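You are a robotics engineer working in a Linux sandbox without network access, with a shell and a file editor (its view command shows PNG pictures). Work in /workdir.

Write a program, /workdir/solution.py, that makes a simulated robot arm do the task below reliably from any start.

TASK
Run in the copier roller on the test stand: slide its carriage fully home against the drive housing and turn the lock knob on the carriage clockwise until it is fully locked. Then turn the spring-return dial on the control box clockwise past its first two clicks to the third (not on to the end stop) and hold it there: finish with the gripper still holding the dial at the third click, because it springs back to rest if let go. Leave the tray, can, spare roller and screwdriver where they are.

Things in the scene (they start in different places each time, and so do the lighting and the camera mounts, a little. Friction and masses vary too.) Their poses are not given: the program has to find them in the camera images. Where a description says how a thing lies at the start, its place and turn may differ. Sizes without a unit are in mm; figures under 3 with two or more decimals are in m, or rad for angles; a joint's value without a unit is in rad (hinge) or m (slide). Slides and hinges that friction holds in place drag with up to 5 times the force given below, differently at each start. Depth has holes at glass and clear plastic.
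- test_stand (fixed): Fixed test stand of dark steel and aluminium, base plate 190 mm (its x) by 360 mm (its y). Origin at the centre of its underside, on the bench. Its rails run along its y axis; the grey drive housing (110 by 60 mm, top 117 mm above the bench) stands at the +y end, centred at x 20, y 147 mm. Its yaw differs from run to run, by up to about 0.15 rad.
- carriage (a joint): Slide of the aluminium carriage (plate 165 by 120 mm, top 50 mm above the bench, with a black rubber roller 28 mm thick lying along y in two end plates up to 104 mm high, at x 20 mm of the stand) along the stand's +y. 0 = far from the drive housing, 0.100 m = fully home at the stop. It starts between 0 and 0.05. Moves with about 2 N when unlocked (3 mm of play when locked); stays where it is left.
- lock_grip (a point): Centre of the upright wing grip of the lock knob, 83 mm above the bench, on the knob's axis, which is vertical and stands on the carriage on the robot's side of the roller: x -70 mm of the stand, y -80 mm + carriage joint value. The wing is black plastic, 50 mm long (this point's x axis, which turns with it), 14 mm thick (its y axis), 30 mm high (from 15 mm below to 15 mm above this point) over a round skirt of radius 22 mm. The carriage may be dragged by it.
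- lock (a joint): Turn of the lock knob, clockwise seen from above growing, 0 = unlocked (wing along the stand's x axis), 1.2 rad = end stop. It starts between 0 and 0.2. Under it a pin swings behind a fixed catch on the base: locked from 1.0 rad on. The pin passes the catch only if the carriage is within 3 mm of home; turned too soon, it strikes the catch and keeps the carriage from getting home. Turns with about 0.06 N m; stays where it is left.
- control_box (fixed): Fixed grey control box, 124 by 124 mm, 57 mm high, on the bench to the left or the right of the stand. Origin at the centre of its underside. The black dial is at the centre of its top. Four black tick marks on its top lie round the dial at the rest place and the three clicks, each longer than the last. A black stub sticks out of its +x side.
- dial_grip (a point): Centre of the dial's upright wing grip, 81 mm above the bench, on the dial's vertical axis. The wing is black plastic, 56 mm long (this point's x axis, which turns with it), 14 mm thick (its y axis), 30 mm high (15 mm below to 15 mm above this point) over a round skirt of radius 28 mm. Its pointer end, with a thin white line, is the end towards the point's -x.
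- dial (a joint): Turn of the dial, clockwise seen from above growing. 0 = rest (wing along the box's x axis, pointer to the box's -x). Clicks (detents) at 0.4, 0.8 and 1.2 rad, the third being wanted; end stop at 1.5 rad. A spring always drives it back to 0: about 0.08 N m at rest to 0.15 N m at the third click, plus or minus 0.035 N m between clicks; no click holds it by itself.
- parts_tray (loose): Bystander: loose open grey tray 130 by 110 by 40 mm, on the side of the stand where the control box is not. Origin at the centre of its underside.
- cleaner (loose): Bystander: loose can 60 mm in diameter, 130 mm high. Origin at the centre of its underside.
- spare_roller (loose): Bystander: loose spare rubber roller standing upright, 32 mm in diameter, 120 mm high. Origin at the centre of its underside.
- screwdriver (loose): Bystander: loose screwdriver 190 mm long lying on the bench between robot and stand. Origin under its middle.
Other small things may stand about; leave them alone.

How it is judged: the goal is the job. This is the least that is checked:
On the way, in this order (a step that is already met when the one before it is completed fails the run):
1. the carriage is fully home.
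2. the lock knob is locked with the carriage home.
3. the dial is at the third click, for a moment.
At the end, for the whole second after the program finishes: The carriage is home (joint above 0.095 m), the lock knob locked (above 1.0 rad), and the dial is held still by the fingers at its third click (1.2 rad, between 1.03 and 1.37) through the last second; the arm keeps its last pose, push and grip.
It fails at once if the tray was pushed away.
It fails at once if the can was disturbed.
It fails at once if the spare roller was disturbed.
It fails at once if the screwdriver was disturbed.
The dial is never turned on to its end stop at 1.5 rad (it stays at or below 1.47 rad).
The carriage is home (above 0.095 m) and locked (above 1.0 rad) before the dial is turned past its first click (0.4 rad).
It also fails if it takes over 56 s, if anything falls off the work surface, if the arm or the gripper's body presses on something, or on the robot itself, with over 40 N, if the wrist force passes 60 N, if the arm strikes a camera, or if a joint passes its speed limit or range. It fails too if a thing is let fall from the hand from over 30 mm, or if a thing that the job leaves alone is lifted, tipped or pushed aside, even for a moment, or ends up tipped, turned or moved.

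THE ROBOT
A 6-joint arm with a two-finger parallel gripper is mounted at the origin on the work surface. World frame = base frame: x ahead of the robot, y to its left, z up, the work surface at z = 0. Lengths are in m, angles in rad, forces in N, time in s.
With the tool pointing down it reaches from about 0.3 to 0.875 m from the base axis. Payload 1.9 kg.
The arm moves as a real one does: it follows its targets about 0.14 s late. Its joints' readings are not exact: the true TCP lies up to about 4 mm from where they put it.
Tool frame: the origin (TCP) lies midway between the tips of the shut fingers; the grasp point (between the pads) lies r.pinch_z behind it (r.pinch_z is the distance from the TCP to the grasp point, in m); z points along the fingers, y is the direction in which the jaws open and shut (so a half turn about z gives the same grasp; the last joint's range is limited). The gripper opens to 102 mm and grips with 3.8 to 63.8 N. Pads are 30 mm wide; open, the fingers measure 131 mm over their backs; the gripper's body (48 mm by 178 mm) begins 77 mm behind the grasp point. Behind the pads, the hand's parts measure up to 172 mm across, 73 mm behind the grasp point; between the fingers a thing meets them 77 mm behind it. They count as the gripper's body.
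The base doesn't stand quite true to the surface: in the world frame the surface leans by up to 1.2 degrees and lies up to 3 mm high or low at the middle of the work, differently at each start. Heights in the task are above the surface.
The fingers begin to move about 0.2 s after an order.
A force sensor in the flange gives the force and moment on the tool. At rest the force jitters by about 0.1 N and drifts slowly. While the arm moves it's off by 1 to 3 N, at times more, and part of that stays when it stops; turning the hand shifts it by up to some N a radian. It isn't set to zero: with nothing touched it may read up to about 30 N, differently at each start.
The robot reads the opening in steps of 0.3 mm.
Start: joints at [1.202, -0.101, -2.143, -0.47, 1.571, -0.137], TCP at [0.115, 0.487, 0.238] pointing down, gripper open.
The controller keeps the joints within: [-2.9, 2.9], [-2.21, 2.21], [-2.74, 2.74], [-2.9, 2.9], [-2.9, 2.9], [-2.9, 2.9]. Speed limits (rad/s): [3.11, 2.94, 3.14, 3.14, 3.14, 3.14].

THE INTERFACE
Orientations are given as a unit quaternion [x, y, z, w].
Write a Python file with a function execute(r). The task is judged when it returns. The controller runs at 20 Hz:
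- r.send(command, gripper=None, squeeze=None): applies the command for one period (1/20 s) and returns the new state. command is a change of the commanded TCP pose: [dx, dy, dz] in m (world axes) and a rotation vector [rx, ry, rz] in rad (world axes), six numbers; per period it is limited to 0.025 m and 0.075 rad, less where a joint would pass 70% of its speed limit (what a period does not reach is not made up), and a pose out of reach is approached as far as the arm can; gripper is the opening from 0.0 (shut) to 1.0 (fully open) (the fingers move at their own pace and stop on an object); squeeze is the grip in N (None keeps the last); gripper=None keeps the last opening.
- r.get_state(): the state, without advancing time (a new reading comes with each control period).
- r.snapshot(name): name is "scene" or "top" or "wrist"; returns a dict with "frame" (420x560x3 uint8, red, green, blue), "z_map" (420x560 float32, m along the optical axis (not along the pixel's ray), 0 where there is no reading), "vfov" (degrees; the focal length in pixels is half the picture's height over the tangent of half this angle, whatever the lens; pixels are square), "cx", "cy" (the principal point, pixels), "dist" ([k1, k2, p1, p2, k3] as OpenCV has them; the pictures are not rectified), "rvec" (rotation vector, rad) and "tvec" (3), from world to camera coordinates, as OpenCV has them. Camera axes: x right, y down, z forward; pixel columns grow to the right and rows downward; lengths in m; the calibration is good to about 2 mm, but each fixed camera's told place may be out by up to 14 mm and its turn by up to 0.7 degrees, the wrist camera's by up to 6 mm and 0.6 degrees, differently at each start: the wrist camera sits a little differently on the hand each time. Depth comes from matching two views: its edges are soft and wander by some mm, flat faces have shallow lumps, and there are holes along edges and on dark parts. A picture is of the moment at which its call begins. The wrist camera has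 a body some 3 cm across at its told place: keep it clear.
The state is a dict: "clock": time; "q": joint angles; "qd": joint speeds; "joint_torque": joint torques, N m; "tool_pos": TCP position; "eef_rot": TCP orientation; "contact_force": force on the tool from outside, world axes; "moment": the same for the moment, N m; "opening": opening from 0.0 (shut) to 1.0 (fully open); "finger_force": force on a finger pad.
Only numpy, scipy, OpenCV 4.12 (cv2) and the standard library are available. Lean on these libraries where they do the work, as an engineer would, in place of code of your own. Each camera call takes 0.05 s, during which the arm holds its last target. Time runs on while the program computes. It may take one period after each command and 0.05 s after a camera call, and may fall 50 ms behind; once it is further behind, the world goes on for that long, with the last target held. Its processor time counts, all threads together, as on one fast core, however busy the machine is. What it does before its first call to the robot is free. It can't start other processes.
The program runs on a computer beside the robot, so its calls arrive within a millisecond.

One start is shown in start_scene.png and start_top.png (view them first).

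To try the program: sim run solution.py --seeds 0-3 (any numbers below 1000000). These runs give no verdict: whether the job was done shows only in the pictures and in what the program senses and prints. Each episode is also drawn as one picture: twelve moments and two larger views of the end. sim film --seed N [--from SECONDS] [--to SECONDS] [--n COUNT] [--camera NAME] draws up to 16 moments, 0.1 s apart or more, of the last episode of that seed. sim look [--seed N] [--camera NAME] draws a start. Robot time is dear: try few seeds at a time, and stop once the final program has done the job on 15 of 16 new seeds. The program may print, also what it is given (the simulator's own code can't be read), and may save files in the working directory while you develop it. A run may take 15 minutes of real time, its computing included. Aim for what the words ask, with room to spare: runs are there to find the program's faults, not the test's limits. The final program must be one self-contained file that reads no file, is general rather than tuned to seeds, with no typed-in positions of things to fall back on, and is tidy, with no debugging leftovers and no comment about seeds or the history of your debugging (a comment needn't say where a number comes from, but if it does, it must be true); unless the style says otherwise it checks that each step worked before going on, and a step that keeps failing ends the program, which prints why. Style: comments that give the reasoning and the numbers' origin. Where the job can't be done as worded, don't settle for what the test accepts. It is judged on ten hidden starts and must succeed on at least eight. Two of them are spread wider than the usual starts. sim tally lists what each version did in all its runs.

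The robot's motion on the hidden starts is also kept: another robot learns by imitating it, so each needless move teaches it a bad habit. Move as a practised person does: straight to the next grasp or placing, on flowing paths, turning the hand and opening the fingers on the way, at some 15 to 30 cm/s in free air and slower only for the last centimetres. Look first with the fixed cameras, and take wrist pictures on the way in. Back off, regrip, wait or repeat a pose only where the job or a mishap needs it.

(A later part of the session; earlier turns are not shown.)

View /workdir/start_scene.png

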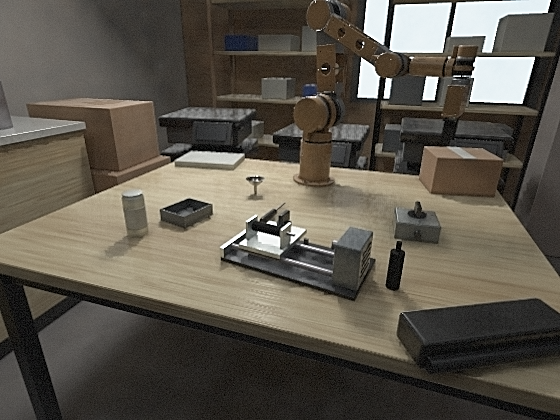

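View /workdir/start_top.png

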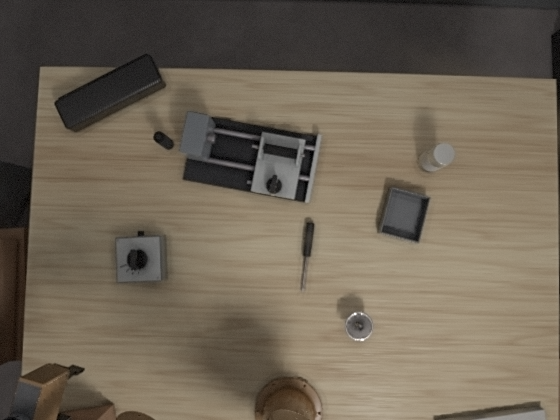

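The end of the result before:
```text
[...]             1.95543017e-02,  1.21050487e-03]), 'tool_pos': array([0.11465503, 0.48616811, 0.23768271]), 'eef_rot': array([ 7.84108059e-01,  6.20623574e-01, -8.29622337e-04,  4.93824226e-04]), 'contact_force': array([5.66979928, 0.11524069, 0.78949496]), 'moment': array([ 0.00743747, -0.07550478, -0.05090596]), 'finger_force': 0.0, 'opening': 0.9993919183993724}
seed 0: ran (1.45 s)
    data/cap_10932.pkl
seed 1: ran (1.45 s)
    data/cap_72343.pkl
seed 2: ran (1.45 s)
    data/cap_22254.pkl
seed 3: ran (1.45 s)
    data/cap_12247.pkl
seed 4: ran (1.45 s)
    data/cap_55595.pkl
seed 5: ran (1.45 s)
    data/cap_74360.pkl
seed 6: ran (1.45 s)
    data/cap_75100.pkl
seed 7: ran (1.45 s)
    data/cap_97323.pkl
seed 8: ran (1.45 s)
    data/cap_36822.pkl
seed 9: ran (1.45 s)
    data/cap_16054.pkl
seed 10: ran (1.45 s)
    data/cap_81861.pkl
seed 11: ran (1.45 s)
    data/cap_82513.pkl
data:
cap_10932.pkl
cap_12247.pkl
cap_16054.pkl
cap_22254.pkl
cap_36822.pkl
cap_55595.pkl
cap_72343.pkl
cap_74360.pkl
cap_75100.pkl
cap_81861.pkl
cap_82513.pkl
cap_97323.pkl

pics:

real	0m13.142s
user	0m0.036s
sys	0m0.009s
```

```bash
cd /workdir; i=0; for f in $(grep "data/" cap.log); do mv $f data/s$i.pkl; i=$((i+1)); done
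cat > v.py <<'E'
import pickle,cv2,numpy as np
from scipy.spatial.transform import Rotation as R
D=[pickle.load(open(f'data/s{i}.pkl','rb')) for i in range(12)]
im=np.vstack([np.hstack([D[3*j+i]['top']['frame'] for i in range(3)]) for j in range(4)])
cv2.imwrite('pics/tops.png',im[...,::-1])
d=D[0]
def cloud(s):
    f=210/np.tan(np.radians(s['vfov']/2));K=np.array([[f,0,s['cx']],[0,f,s['cy']],[0,0,1]])
    u,v=np.meshgrid(np.arange(560.),np.arange(420.))
    n=cv2.undistortPoints(np.dstack([u,v]).reshape(-1,1,2),K,s['dist']).reshape(420,560,2)
    P=np.dstack([n,np.ones((420,560))])*s['z_map'][...,None]
    return (P-s['tvec'])@R.from_rotvec(s['rvec']).as_matrix()
out=[]
for d in D[:2]:
  row=[]
  for n in('top','scene','wrist'):
    P=cloud(d[n]);h=cv2.applyColorMap(np.clip((P[...,2]+.02)/.16*255,0,255).astype('u1'),cv2.COLORMAP_TURBO);h[d[n]['z_map']==0]=0
    row.append(np.vstack([d[n]['frame'][...,::-1],h]))
    Rc=R.from_rotvec(d[n]['rvec']).as_matrix();print(n,-Rc.T@d[n]['tvec'])
  out.append(np.hstack(row))
  Rt=R.from_quat(d['state']['eef_rot']).as_matrix();print(Rt.round(3),Rt.T@(-Rc.T@d[n]['tvec']-d['state']['tool_pos']),(Rt.T@Rc.T).round(3))
cv2.imwrite('pics/d.png',np.vstack(out))
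E
python3 v.py
```

View /workdir/pics/tops.png

View /workdir/pics/d.png

```text
top [ 0.46961812 -0.00675767  1.21944757]
scene [1.4486685  0.30785038 0.49991308]
wrist [0.14280519 0.55761015 0.40979189]
[[ 0.23   0.973 -0.   ]
 [ 0.973 -0.23  -0.001]
 [-0.001 -0.    -1.   ]] [ 0.07550185  0.01091751 -0.17176859] [[-0.002 -0.965 -0.261]
 [ 1.    -0.002 -0.   ]
 [-0.    -0.261  0.965]]
top [0.46133423 0.02144349 1.23380755]
scene [1.46245926 0.29254858 0.43431668]
wrist [0.14273777 0.55743543 0.40931034]
[[ 0.23   0.973 -0.001]
 [ 0.973 -0.23  -0.002]
 [-0.002 -0.    -1.   ]] [ 0.07550459  0.0108958  -0.17173206] [[-0.002 -0.965 -0.261]
 [ 1.    -0.002 -0.   ]
 [-0.    -0.261  0.965]]
```

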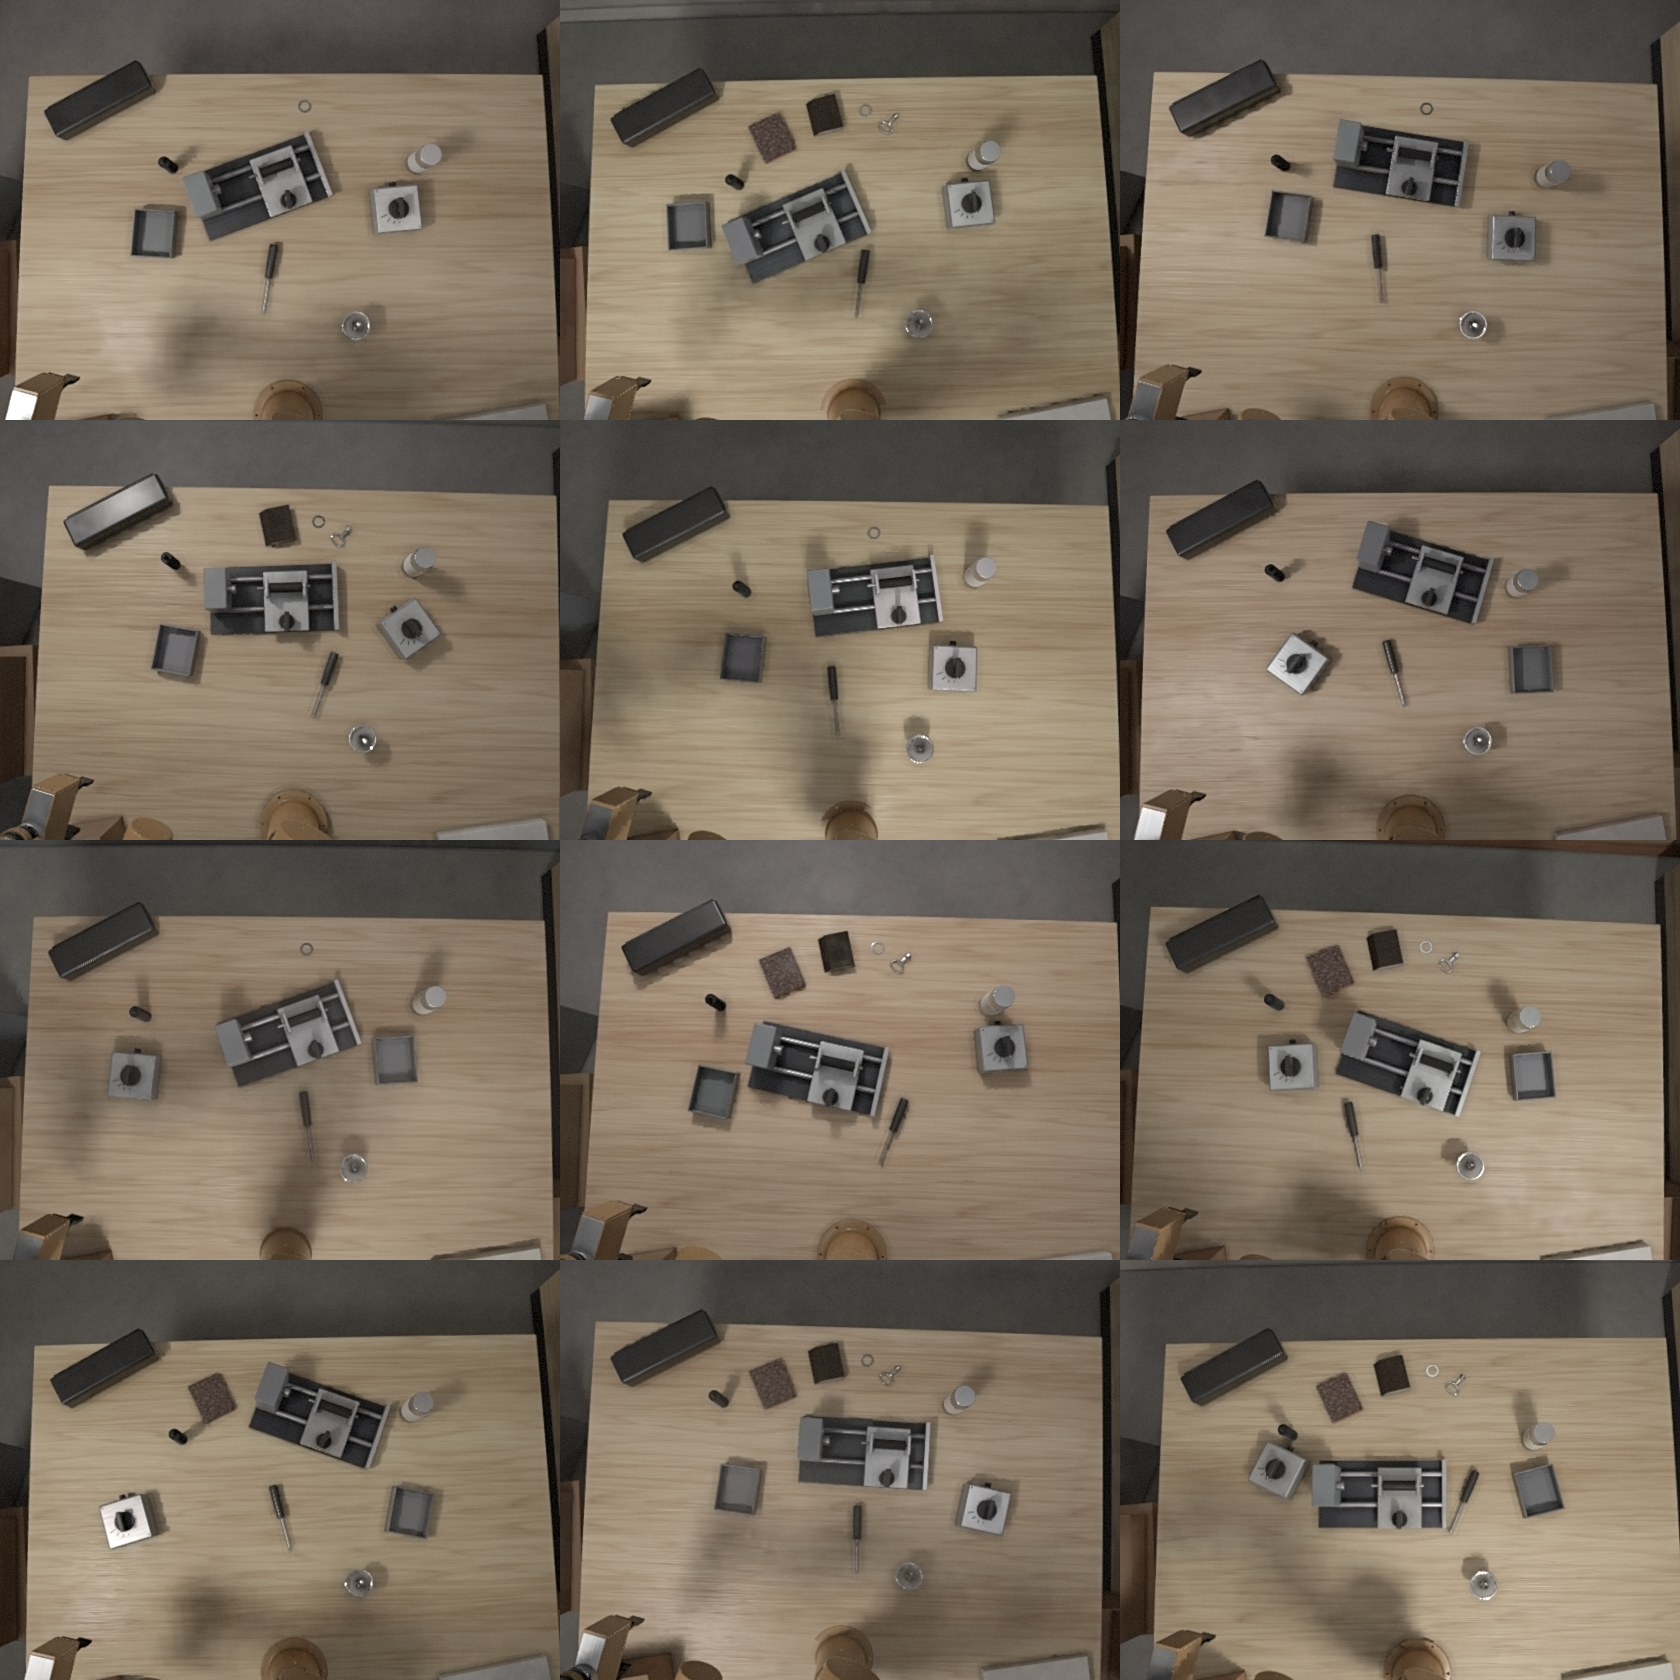

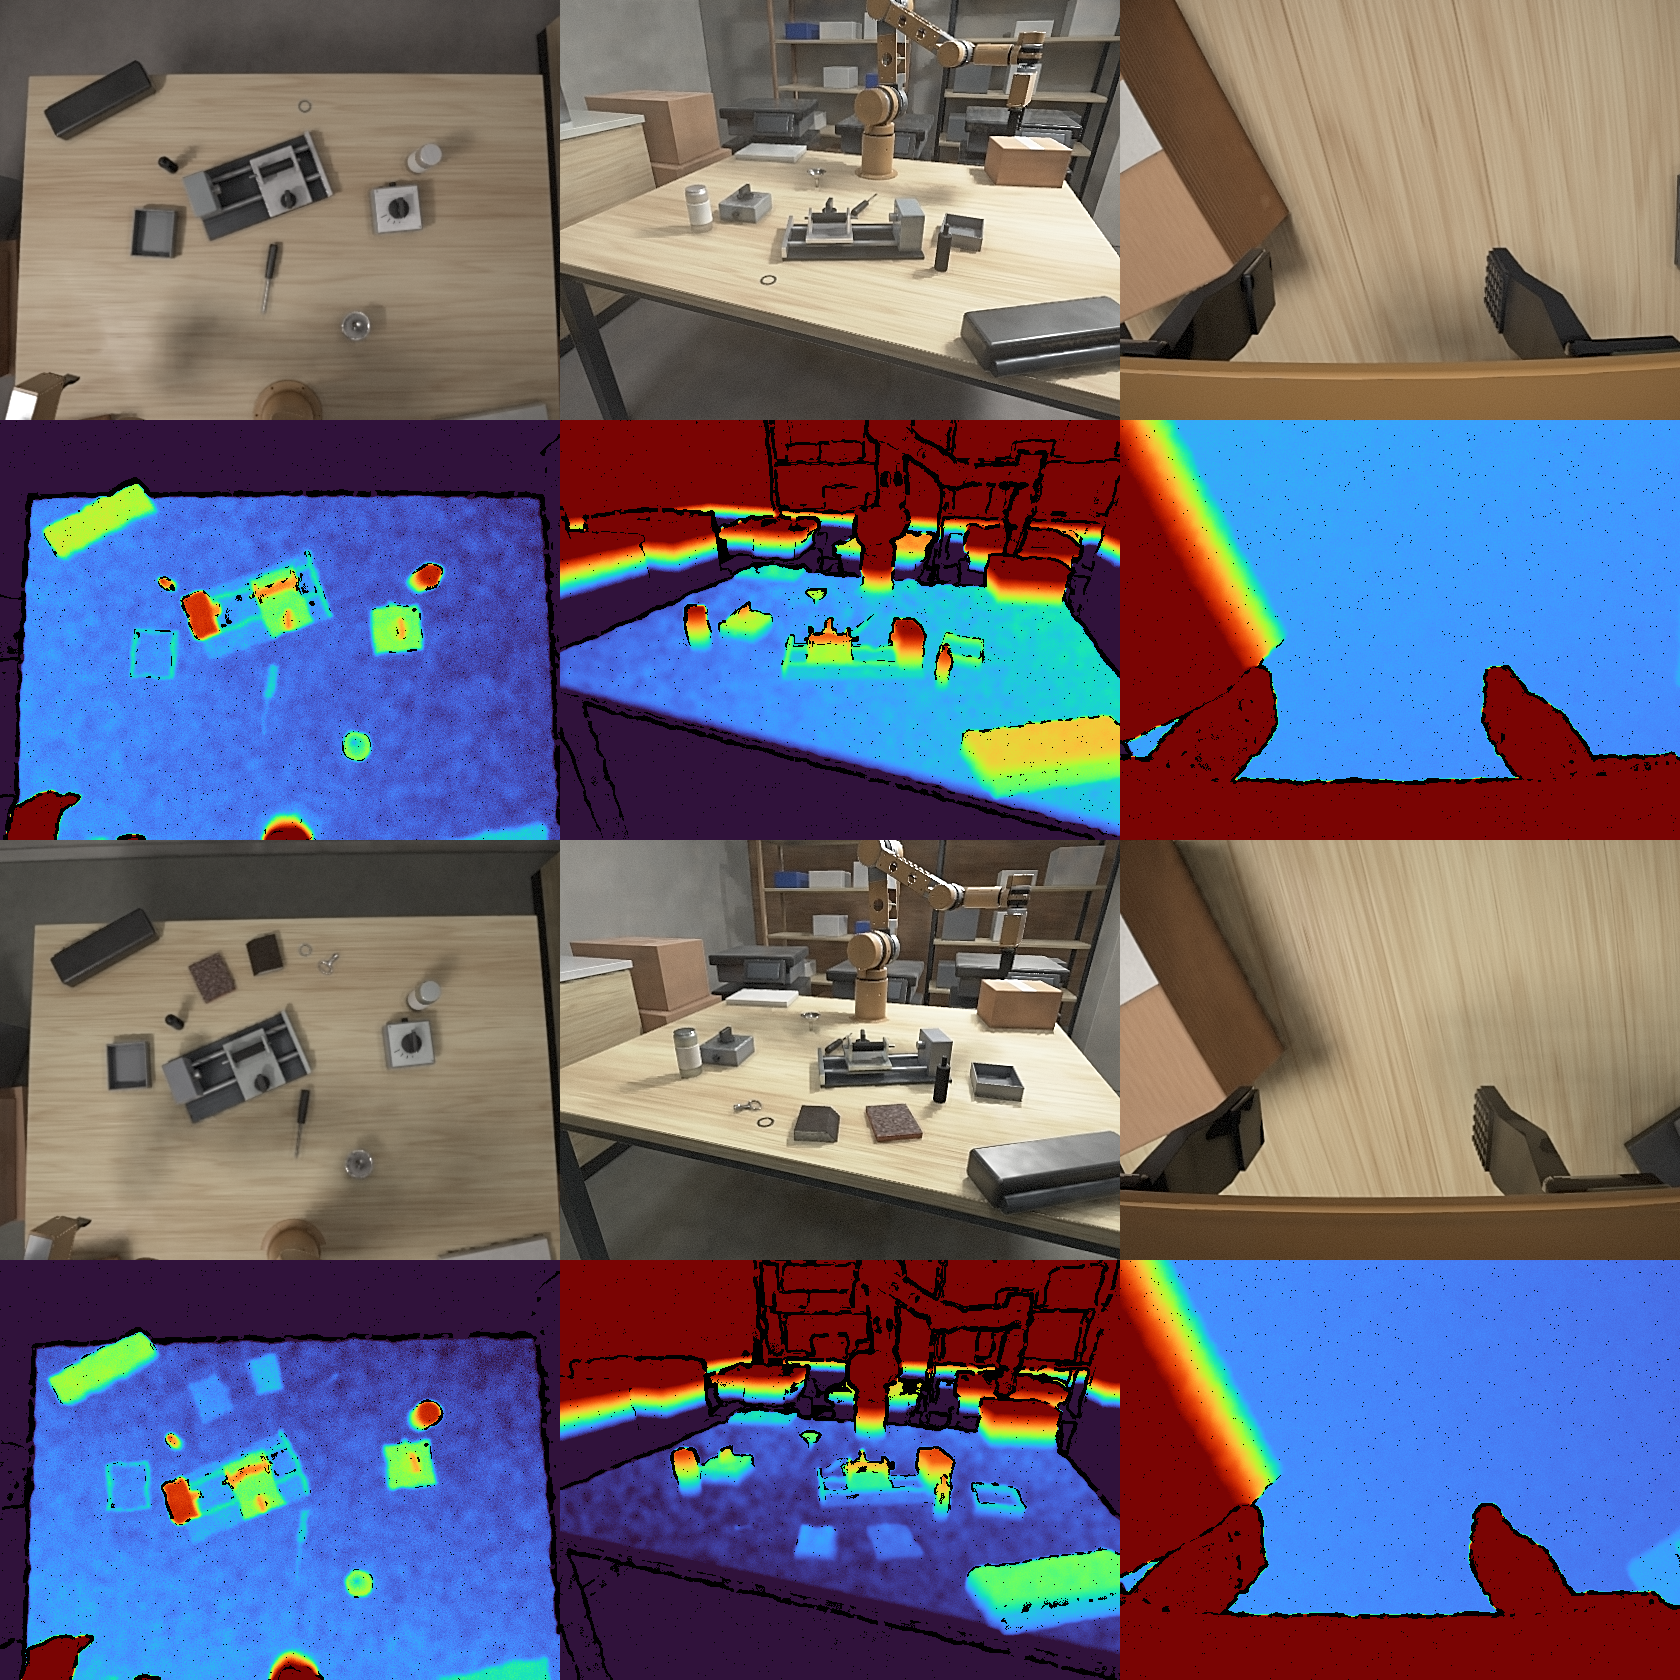

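```bash
cd /workdir; cat > per.py <<'E'
import cv2, numpy as np
from scipy.spatial.transform import Rotation
cv2.setNumThreads(1)
CELL=0.004
X0,X1,Y0,Y1=0.15,0.95,-0.62,0.62
def rot2(a):
    return np.array([[np.cos(a),-np.sin(a)],[np.sin(a),np.cos(a)]])
class View:
    def __init__(s,shot):
        s.frame,s.depth,s.dist=shot['frame'],shot['z_map'],np.asarray(shot['dist'],float)
        f=s.depth.shape[0]/2/np.tan(np.radians(shot['vfov'])/2)
        s.K=np.array([[f,0,shot['cx']],[0,f,shot['cy']],[0,0,1]])
        s.R=Rotation.from_rotvec(shot['rvec']).as_matrix()
        s.eye=-s.R.T@shot['tvec']
    def rays(s,px):
        n=cv2.undistortPoints(np.asarray(px,float).reshape(-1,1,2),s.K,s.dist).reshape(-1,2)
        return np.c_[n,np.ones(len(n))]@s.R
    def cloud(s,step=1):
        v,u=np.nonzero(s.depth[::step,::step]>0);v*=step;u*=step
        return s.eye+s.rays(np.c_[u,v])*s.depth[v,u,None]
    def project(s,P):
        c=(P-s.eye)@s.R.T; n=c[...,:2]/c[...,2:]
        r2=(n**2).sum(-1,keepdims=True)
        return n*(1+s.dist[0]*r2)*s.K[0,0]+s.K[:2,2]
def fit_bench(P):
    A=np.c_[P[:,:2],np.ones(len(P))];c=np.array([0,0,np.median(P[:,2])])
    for band in(.025,.012,.006,.005):
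        k=abs(P[:,2]-A@c)<band;c=np.linalg.lstsq(A[k],P[k,2],rcond=None)[0]
    return c
def height_map(view):
    P=view.cloud()
    P=P[(P[:,0]>X0)&(P[:,0]<X1)&(P[:,1]>Y0)&(P[:,1]<Y1)&(P[:,2]>-.06)]
    c=fit_bench(P[::15]);h=P[:,2]-P[:,:2]@c[:2]-c[2]
    ij=np.round((P[:,:2]-[X0,Y0])/CELL).astype(int)
    H=np.full((round((X1-X0)/CELL)+1,round((Y1-Y0)/CELL)+1),-1,np.float32)
    o=np.argsort(h);H[ij[o,0],ij[o,1]]=h[o]
    return H,c
def render(blocks,yaw,half):
    n=int(half/CELL);g=np.arange(-n,n+1)*CELL
    L=np.dstack(np.meshgrid(g,g,indexing='ij'))@rot2(yaw)
    T=np.full(L.shape[:2],np.nan,np.float32)
    for x,y,sx,sy,z in blocks:
        T[(abs(L[...,0]-x)<=sx/2)&(abs(L[...,1]-y)<=sy/2)]=z
    return np.nan_to_num(T),np.isfinite(T).astype('f4')
def match(H,blocks,half,yaws):
    n=int(half/CELL)
    Hp=np.pad(np.clip(H,0,.14),n);best=(9,)
    for yaw in yaws:
        T,W=render(blocks,yaw,half)
        e=cv2.matchTemplate(Hp,T,cv2.TM_SQDIFF,mask=W)/W.sum()
        v,_,(j,i),_=cv2.minMaxLoc(e)
        if v<best[0]:best=(v,np.array([X0+i*CELL,Y0+j*CELL]),yaw)
    return best[0]**.5,best[1],best[2]
STAND=[(0,0,.21,.38,0),(0,0,.19,.36,.015),(-.01,-.055,.165,.12,.05),(.02,-.055,.04,.11,.09),(.02,.147,.11,.06,.117)]
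BOX=[(0,0,.15,.15,0),(0,0,.124,.124,.057),(0,0,.056,.014,.096)]
E
cat > v2.py <<'E'
from per import *
import pickle,time
D=[pickle.load(open(f'data/s{i}.pkl','rb')) for i in range(12)]
ims=[];Hs=[];Cs=[]
for d in D:
    t=time.process_time();v=View(d['top']);H,c=height_map(v);t1=time.process_time()
    H=np.where(H<-.5,cv2.medianBlur(H,5),H)
    s=match(H,STAND,.22,np.arange(-.8,.81,.05));b=match(H,BOX,.11,np.arange(-1.5,1.6,.1))
    print(c.round(3),s,b,t1-t,time.process_time()-t1)
    g=np.dstack(np.meshgrid(np.arange(130,-130,-.5),np.arange(200,-200,-.5),indexing='ij'))/1000@rot2(s[2]).T+s[1]
    m=((g-[X0,Y0])/CELL).astype('f4');Hs.append(cv2.remap(np.clip(H,0,1),m[...,1],m[...,0],1))
ims=[cv2.resize(cv2.applyColorMap(np.clip(h/.13*255,0,255).astype('u1'),cv2.COLORMAP_TURBO),None,fx=.5,fy=.5) for h in Hs]
cv2.imwrite('pics/h.png',np.vstack([np.hstack(ims[4*j:4*j+4]) for j in range(3)]))
ims=[]
for d in D:
    v=View(d['wrist']);P=(v.cloud()-d['state']['tool_pos'])@Rotation.from_quat(d['state']['eef_rot']).as_matrix()
    P=P[(P[:,2]<.03)&(P[:,2]>-.06)]
    im=np.zeros((300,800,3),'u1')
    for p in P:
        col=(0,255,0) if p[1]>0 else (0,100,255)
        a=int(200+p[2]*3000)
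        for b in(int(250+p[1]*3000),int(650+p[0]*3000)):
            if 0<=b<800: im[a,b]=col
    im[200]=90;im[:,[250,650,250-153,250+153,605,695]]=90
    ims.append(im)
cv2.imwrite('pics/f.png',np.vstack([np.hstack(ims[2*j:2*j+2]) for j in range(4)]+[cv2.resize(D[0]['wrist']['frame'][220:400,:,::-1],(1600,514))]))
E
python3 v2.py
```

View /workdir/pics/h.png

View /workdir/pics/f.png

```text
[-0.003  0.013  0.002] (0.017487376129687, array([0.63 , 0.076]), np.float64(0.350000000000001)) (0.015345492554493538, array([ 0.562, -0.296]), np.float64(0.10000000000000142)) 0.15968771700000017 0.9180916879999999
[-0.021  0.009  0.011] (0.017190186503271712, array([0.506, 0.16 ]), np.float64(0.400000000000001)) (0.01368972345559577, array([ 0.554, -0.312]), np.float64(0.10000000000000142)) 0.1541538250000003 0.9048391599999999
[0.007 0.016 0.004] (0.020950706350517906, array([0.694, 0.02 ]), np.float64(-0.14999999999999947)) (0.013871396418311923, array([ 0.486, -0.292]), np.float64(1.3322676295501878e-15)) 0.13927465700000008 0.9205263989999994
[ 0.017 -0.002 -0.009] (0.01952204040119054, array([0.622, 0.064]), np.float64(0.05000000000000071)) (0.014994294435281899, array([ 0.546, -0.316]), np.float64(0.700000000000002)) 0.12370777400000055 0.917249225
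[-0.015 -0.     0.003] (0.0156410654371706, array([ 0.654, -0.052]), np.float64(0.10000000000000075)) (0.014090185306220183, array([ 0.454, -0.264]), np.float64(-0.09999999999999876)) 0.1339757989999999 0.7696737859999994
[-0.002  0.017 -0.007] (0.01901203709208074, array([ 0.702, -0.044]), np.float64(-0.2999999999999996)) (0.01447190113436847, array([0.458, 0.3  ]), np.float64(-0.5999999999999992)) 0.10494025199999957 0.6853167020000006
[-0.014 -0.003  0.006] (0.016251246122003522, array([ 0.602, -0.004]), np.float64(0.350000000000001)) (0.01479763405084342, array([0.482, 0.42 ]), np.float64(-0.09999999999999876)) 0.08019046999999979 0.723264715
[ 0.018  0.017 -0.011] (0.01586645176922447, array([0.502, 0.104]), np.float64(-0.1999999999999995)) (0.013795497583297161, array([ 0.57 , -0.396]), np.float64(0.10000000000000142)) 0.08596714799999994 0.6922424720000002
[-0.008 -0.004  0.007] (0.018634664560437157, array([ 0.518, -0.02 ]), np.float64(-0.2999999999999996)) (0.01307133001218501, array([0.498, 0.3  ]), np.float64(0.10000000000000142)) 0.07730178500000129 0.7002381829999997
[-0.012 -0.008  0.006] (0.020247762679669122, array([ 0.722, -0.08 ]), np.float64(-0.3999999999999997)) (0.01383133006112981, array([0.446, 0.456]), np.float64(0.3000000000000016)) 0.09497428699999944 0.7097793729999999
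[-0.017  0.017  0.002] (0.01652874826302671, array([ 0.582, -0.048]), np.float64(-0.04999999999999938)) (0.015141428226357128, array([ 0.43, -0.38]), np.float64(-0.19999999999999885)) 0.08763971700000006 0.7045083749999996
[-0.    -0.008 -0.005] (0.0156999769112578, array([0.474, 0.096]), np.float64(6.661338147750939e-16)) (0.015639864288565074, array([0.542, 0.388]), np.float64(-0.399999999999999)) 0.07875493399999911 0.7156780999999999
```

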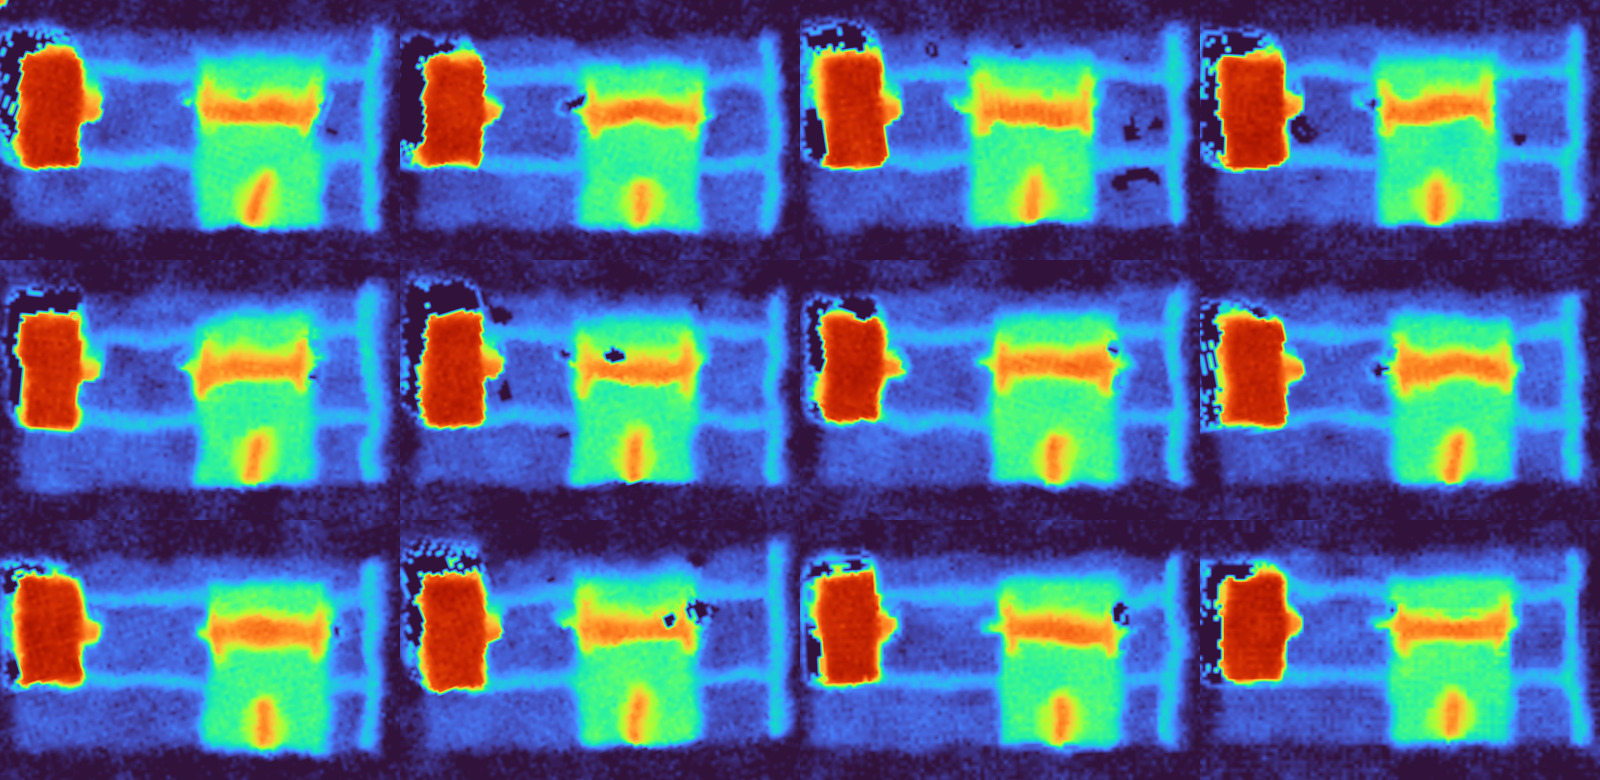

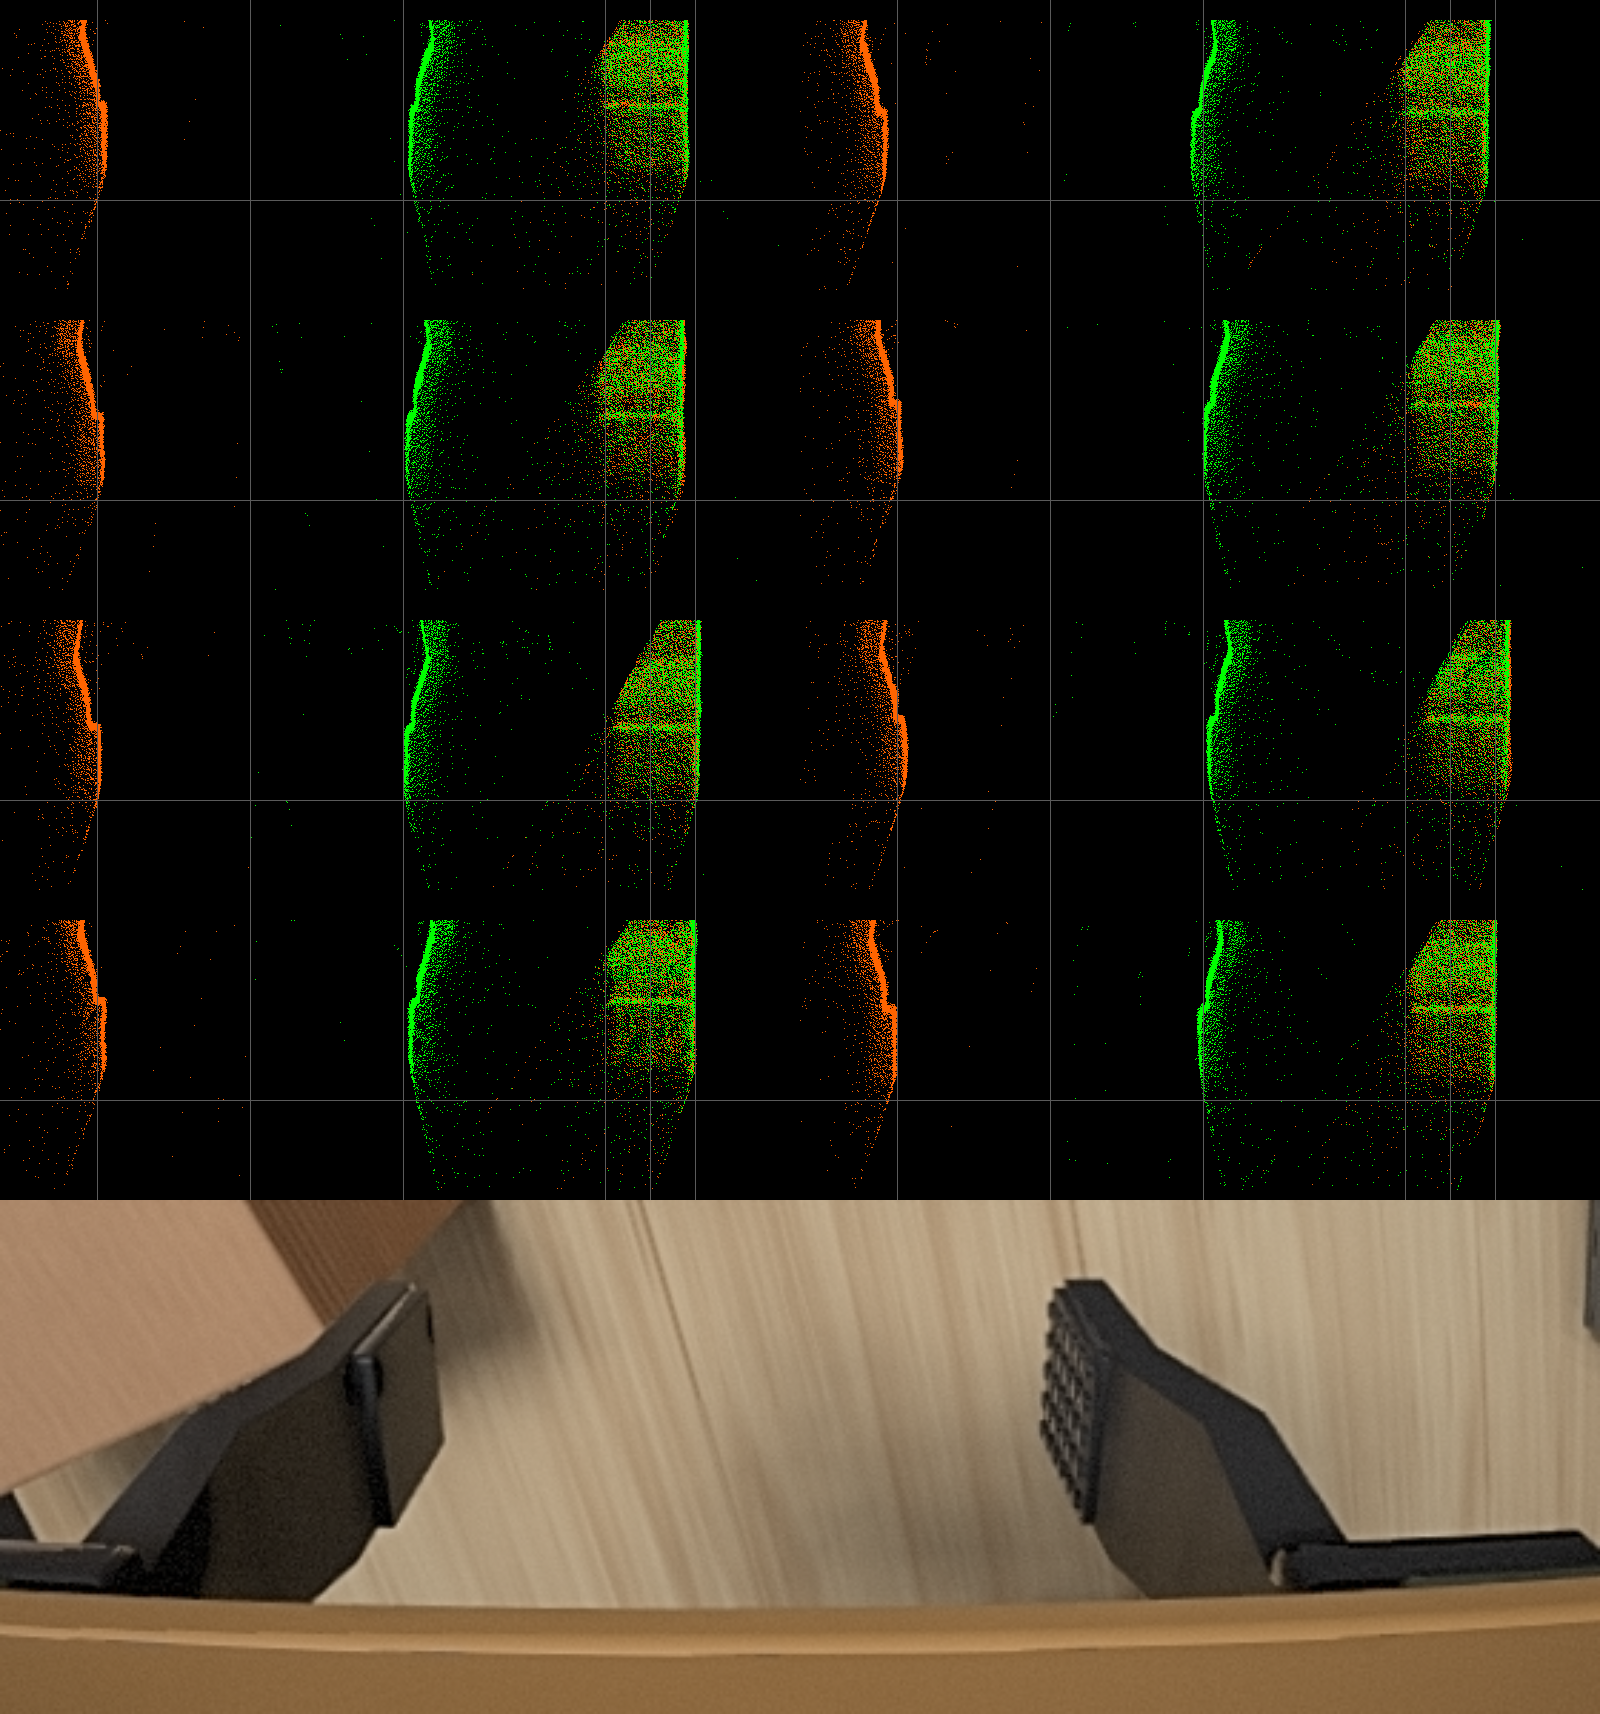

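```bash
cd /workdir; cat > v3.py <<'E'
from per import *
import pickle,time
D=[pickle.load(open(f'data/s{i}.pkl','rb')) for i in range(12)]
def mode(v,w=.0006):
    g=np.arange(v.min(),v.max(),.0001);return g[np.argmax(np.exp(-.5*((v[None]-g[:,None])/w)**2).sum(1))]
o=[]
for d in D:
    v=View(d['wrist']);P=(v.cloud()-d['state']['tool_pos'])@Rotation.from_quat(d['state']['eef_rot']).as_matrix()
    Q=P[(P[:,2]<-.008)&(P[:,2]>-.025)]
    L,R=Q[Q[:,1]<0],Q[Q[:,1]>0]
    yl,yr=mode(L[:,1]),mode(R[:,1]);xl,xr=mode(L[:,0]),mode(R[:,0])
    S=P[(P[:,2]<-.015)&(P[:,2]>-.042)&(P[:,0]<xl-.003)&(P[:,0]>xl-.02)]
    o.append([(yl+yr)/2,yr-yl,xl,xr,mode(S[S[:,1]<0,2]),mode(S[S[:,1]>0,2])])
o=np.array(o)*1000;print(o.round(1),o.mean(0))
E
python3 v3.py
cat per.py > cap2.py; cat >> cap2.py <<'E'
import pickle
from scipy.interpolate import CubicSpline
def down(yaw): return Rotation.from_euler('z',yaw)*Rotation.from_euler('x',np.pi)
def execute(r):
    log=dict(top=r.snapshot('top'),wrist=r.snapshot('wrist'),state=r.get_state(),shots=[])
    H,c=height_map(View(log['top']));H=np.where(H<-.5,cv2.medianBlur(H,5),H)
    s=match(H,STAND,.22,np.arange(-.8,.81,.05));b=match(H,BOX,.11,np.arange(-1.5,1.6,.1))
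    log.update(s=s,b=b,c=c)
    st=r.get_state();print(st['clock']);p=st['tool_pos'].copy();R=Rotation.from_quat(st['eef_rot'])
    def go(q,yaw,T,shots=(),g=None):
        nonlocal p,R
        n=int(T*20);dv=(down(yaw)*R.inv()).as_rotvec();d=np.r_[q-p,dv]
        u=np.linspace(0,1,n+1);u=np.diff(3*u**2-2*u**3)
        for i,k in enumerate(u):
            st=r.send(d*k,g)
            if i in shots: log['shots'].append((st,r.snapshot('wrist')))
        p,R=np.array(q),down(yaw)
    k=s[1]+rot2(s[2])@[-.07,-.055]
    go(np.r_[k,.2],s[2],3,(46,53),.6)
    go(np.r_[k,.135],s[2],.7,(2,10))
    go(np.r_[k,.135],s[2],.5,(9,))
    print(p,r.get_state()['tool_pos'])
    go(np.r_[k,.2],s[2],.6)
    go(np.r_[b[1],.2],b[2],2.2,(32,38))
    go(np.r_[b[1],.135],b[2],.7,(2,10))
    go(np.r_[b[1],.135],b[2],.5,(9,))
    print(p,r.get_state()['tool_pos'])
    pickle.dump(log,open('data/w_%d.pkl'%(int(abs(log['top']['tvec'][0])*1e7)%100000),'wb'))
E
sim run cap2.py --seeds 3-5; ls data
```

```bash
cd /workdir; cat > v4.py <<'E'
from per import *
import pickle,glob
rows=[]
for f in sorted(glob.glob('data/w_*'))[::2]:
    L=pickle.load(open(f,'rb'))
    for grp in((1,2,3,4),(6,7,8,9)):
        row=[]
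        for i in grp:
            st,s=L['shots'][i];v=View(s);P=v.cloud();h=np.zeros((420,560));h[s['z_map']>0]=P[:,2]
            h=cv2.applyColorMap(np.clip(h/.13*255,0,255).astype('u1'),cv2.COLORMAP_TURBO);h[s['z_map']==0]=0
            row.append(np.vstack([s['frame'][:360,:,::-1],h[:360]]))
            print(st['tool_pos'].round(4),((v.eye-st['tool_pos'])@Rotation.from_quat(st['eef_rot']).as_matrix()).round(4))
        rows.append(np.hstack(row))
cv2.imwrite('pics/w0.png',np.vstack(rows[:2]));cv2.imwrite('pics/w1.png',np.vstack(rows[2:]))
E
python3 v4.py
```

View /workdir/pics/w0.png

```text
[[  2.4 102.2  11.9  12.1 -31.8 -30.8]
 [ -3.6 102.8  11.3  12.3 -29.5 -29.2]
 [  1.6 101.8  10.8  10.2 -28.  -28.4]
 [  0.8 101.9  15.   15.  -32.  -40.9]
 [  1.  102.7  15.3  15.9 -24.3 -24.2]
 [  2.3 101.6  19.5  18.6 -27.  -27. ]
 [  2.3 102.6  14.3  14.  -33.1 -32.7]
 [ -0.9 101.9  13.9  14.6 -30.4 -30.5]
 [ -1.5 102.2  13.5  12.8 -29.4 -30.1]
 [  3.1 101.7  14.7  15.  -30.8 -30.7]
 [ -3.2 102.4  10.9  11.7 -26.1 -25.6]
 [  2.6 102.3   9.8  10.  -26.2 -26.9]] [  0.58551115 102.17064258  13.41080927  13.51334331 -29.04491063
 -29.74093614]
seed 3: ran (10.43 s, 0.33 s of it while the program computed)
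  peaks (forces smoothed over 0.04 s; joint_speed as a share of its limit): {'wrist_N': 1.14, 'joint_speed': 0.25}
  printed:
    0.4333
    [0.55483634 0.00557019 0.135     ] [0.555199   0.00602635 0.13631055]
    [ 0.546 -0.316  0.135] [ 0.54626858 -0.31558445  0.13618226]
seed 4: ran (10.59 s, 0.49 s of it while the program computed)
  peaks (forces smoothed over 0.04 s; joint_speed as a share of its limit): {'wrist_N': 1.36, 'joint_speed': 0.31}
  printed:
    0.5917
    [ 0.58984055 -0.11371357  0.135     ] [ 0.59006858 -0.11360179  0.1358512 ]
    [ 0.454 -0.264  0.135] [ 0.45422012 -0.26394242  0.1358334 ]
seed 5: ran (10.61 s, 0.51 s of it while the program computed)
  peaks (forces smoothed over 0.04 s; joint_speed as a share of its limit): {'wrist_N': 1.34, 'joint_speed': 0.29}
  printed:
    0.6083
    [ 0.61887283 -0.07585709  0.135     ] [ 0.61920168 -0.07549111  0.13627078]
    [0.458 0.3   0.135] [0.45833627 0.30049699 0.13622456]
seed 3 drawn, picture: /workdir/pics/film_15_3.png
seed 4 drawn, picture: /workdir/pics/film_15_4.png
seed 5 drawn, picture: /workdir/pics/film_15_5.png
3 run
s0.pkl
s1.pkl
s10.pkl
s11.pkl
s2.pkl
s3.pkl
s4.pkl
s5.pkl
s6.pkl
s7.pkl
s8.pkl
s9.pkl
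w_12247.pkl
w_55595.pkl
w_74360.pkl
```

```text
[0.5292 0.0331 0.2032] [ 0.0755  0.0109 -0.1717]
[0.5548 0.0064 0.2001] [ 0.0755  0.0109 -0.1718]
[0.5551 0.0063 0.1588] [ 0.0755  0.0109 -0.1717]
[0.5552 0.006  0.1363] [ 0.0755  0.0109 -0.1718]
[ 0.5463 -0.29    0.2001] [ 0.0755  0.0109 -0.1718]
[ 0.546  -0.315   0.1997] [ 0.0755  0.0109 -0.1717]
[ 0.546  -0.3152  0.1581] [ 0.0755  0.0109 -0.1718]
[ 0.5463 -0.3156  0.1362] [ 0.0755  0.0109 -0.1718]
[ 0.5897 -0.0446  0.2036] [ 0.0755  0.0109 -0.1718]
[ 0.6182 -0.0749  0.1995] [ 0.0755  0.0109 -0.1718]
[ 0.6188 -0.0751  0.1583] [ 0.0755  0.0109 -0.1718]
[ 0.6193 -0.0755  0.1363] [ 0.0755  0.0109 -0.1718]
[0.4701 0.2704 0.2009] [ 0.0755  0.0109 -0.1718]
[0.4582 0.3    0.1999] [ 0.0755  0.0109 -0.1718]
[0.4583 0.3001 0.1584] [ 0.0755  0.0109 -0.1718]
[0.4583 0.3005 0.1362] [ 0.0755  0.0109 -0.1718]
```

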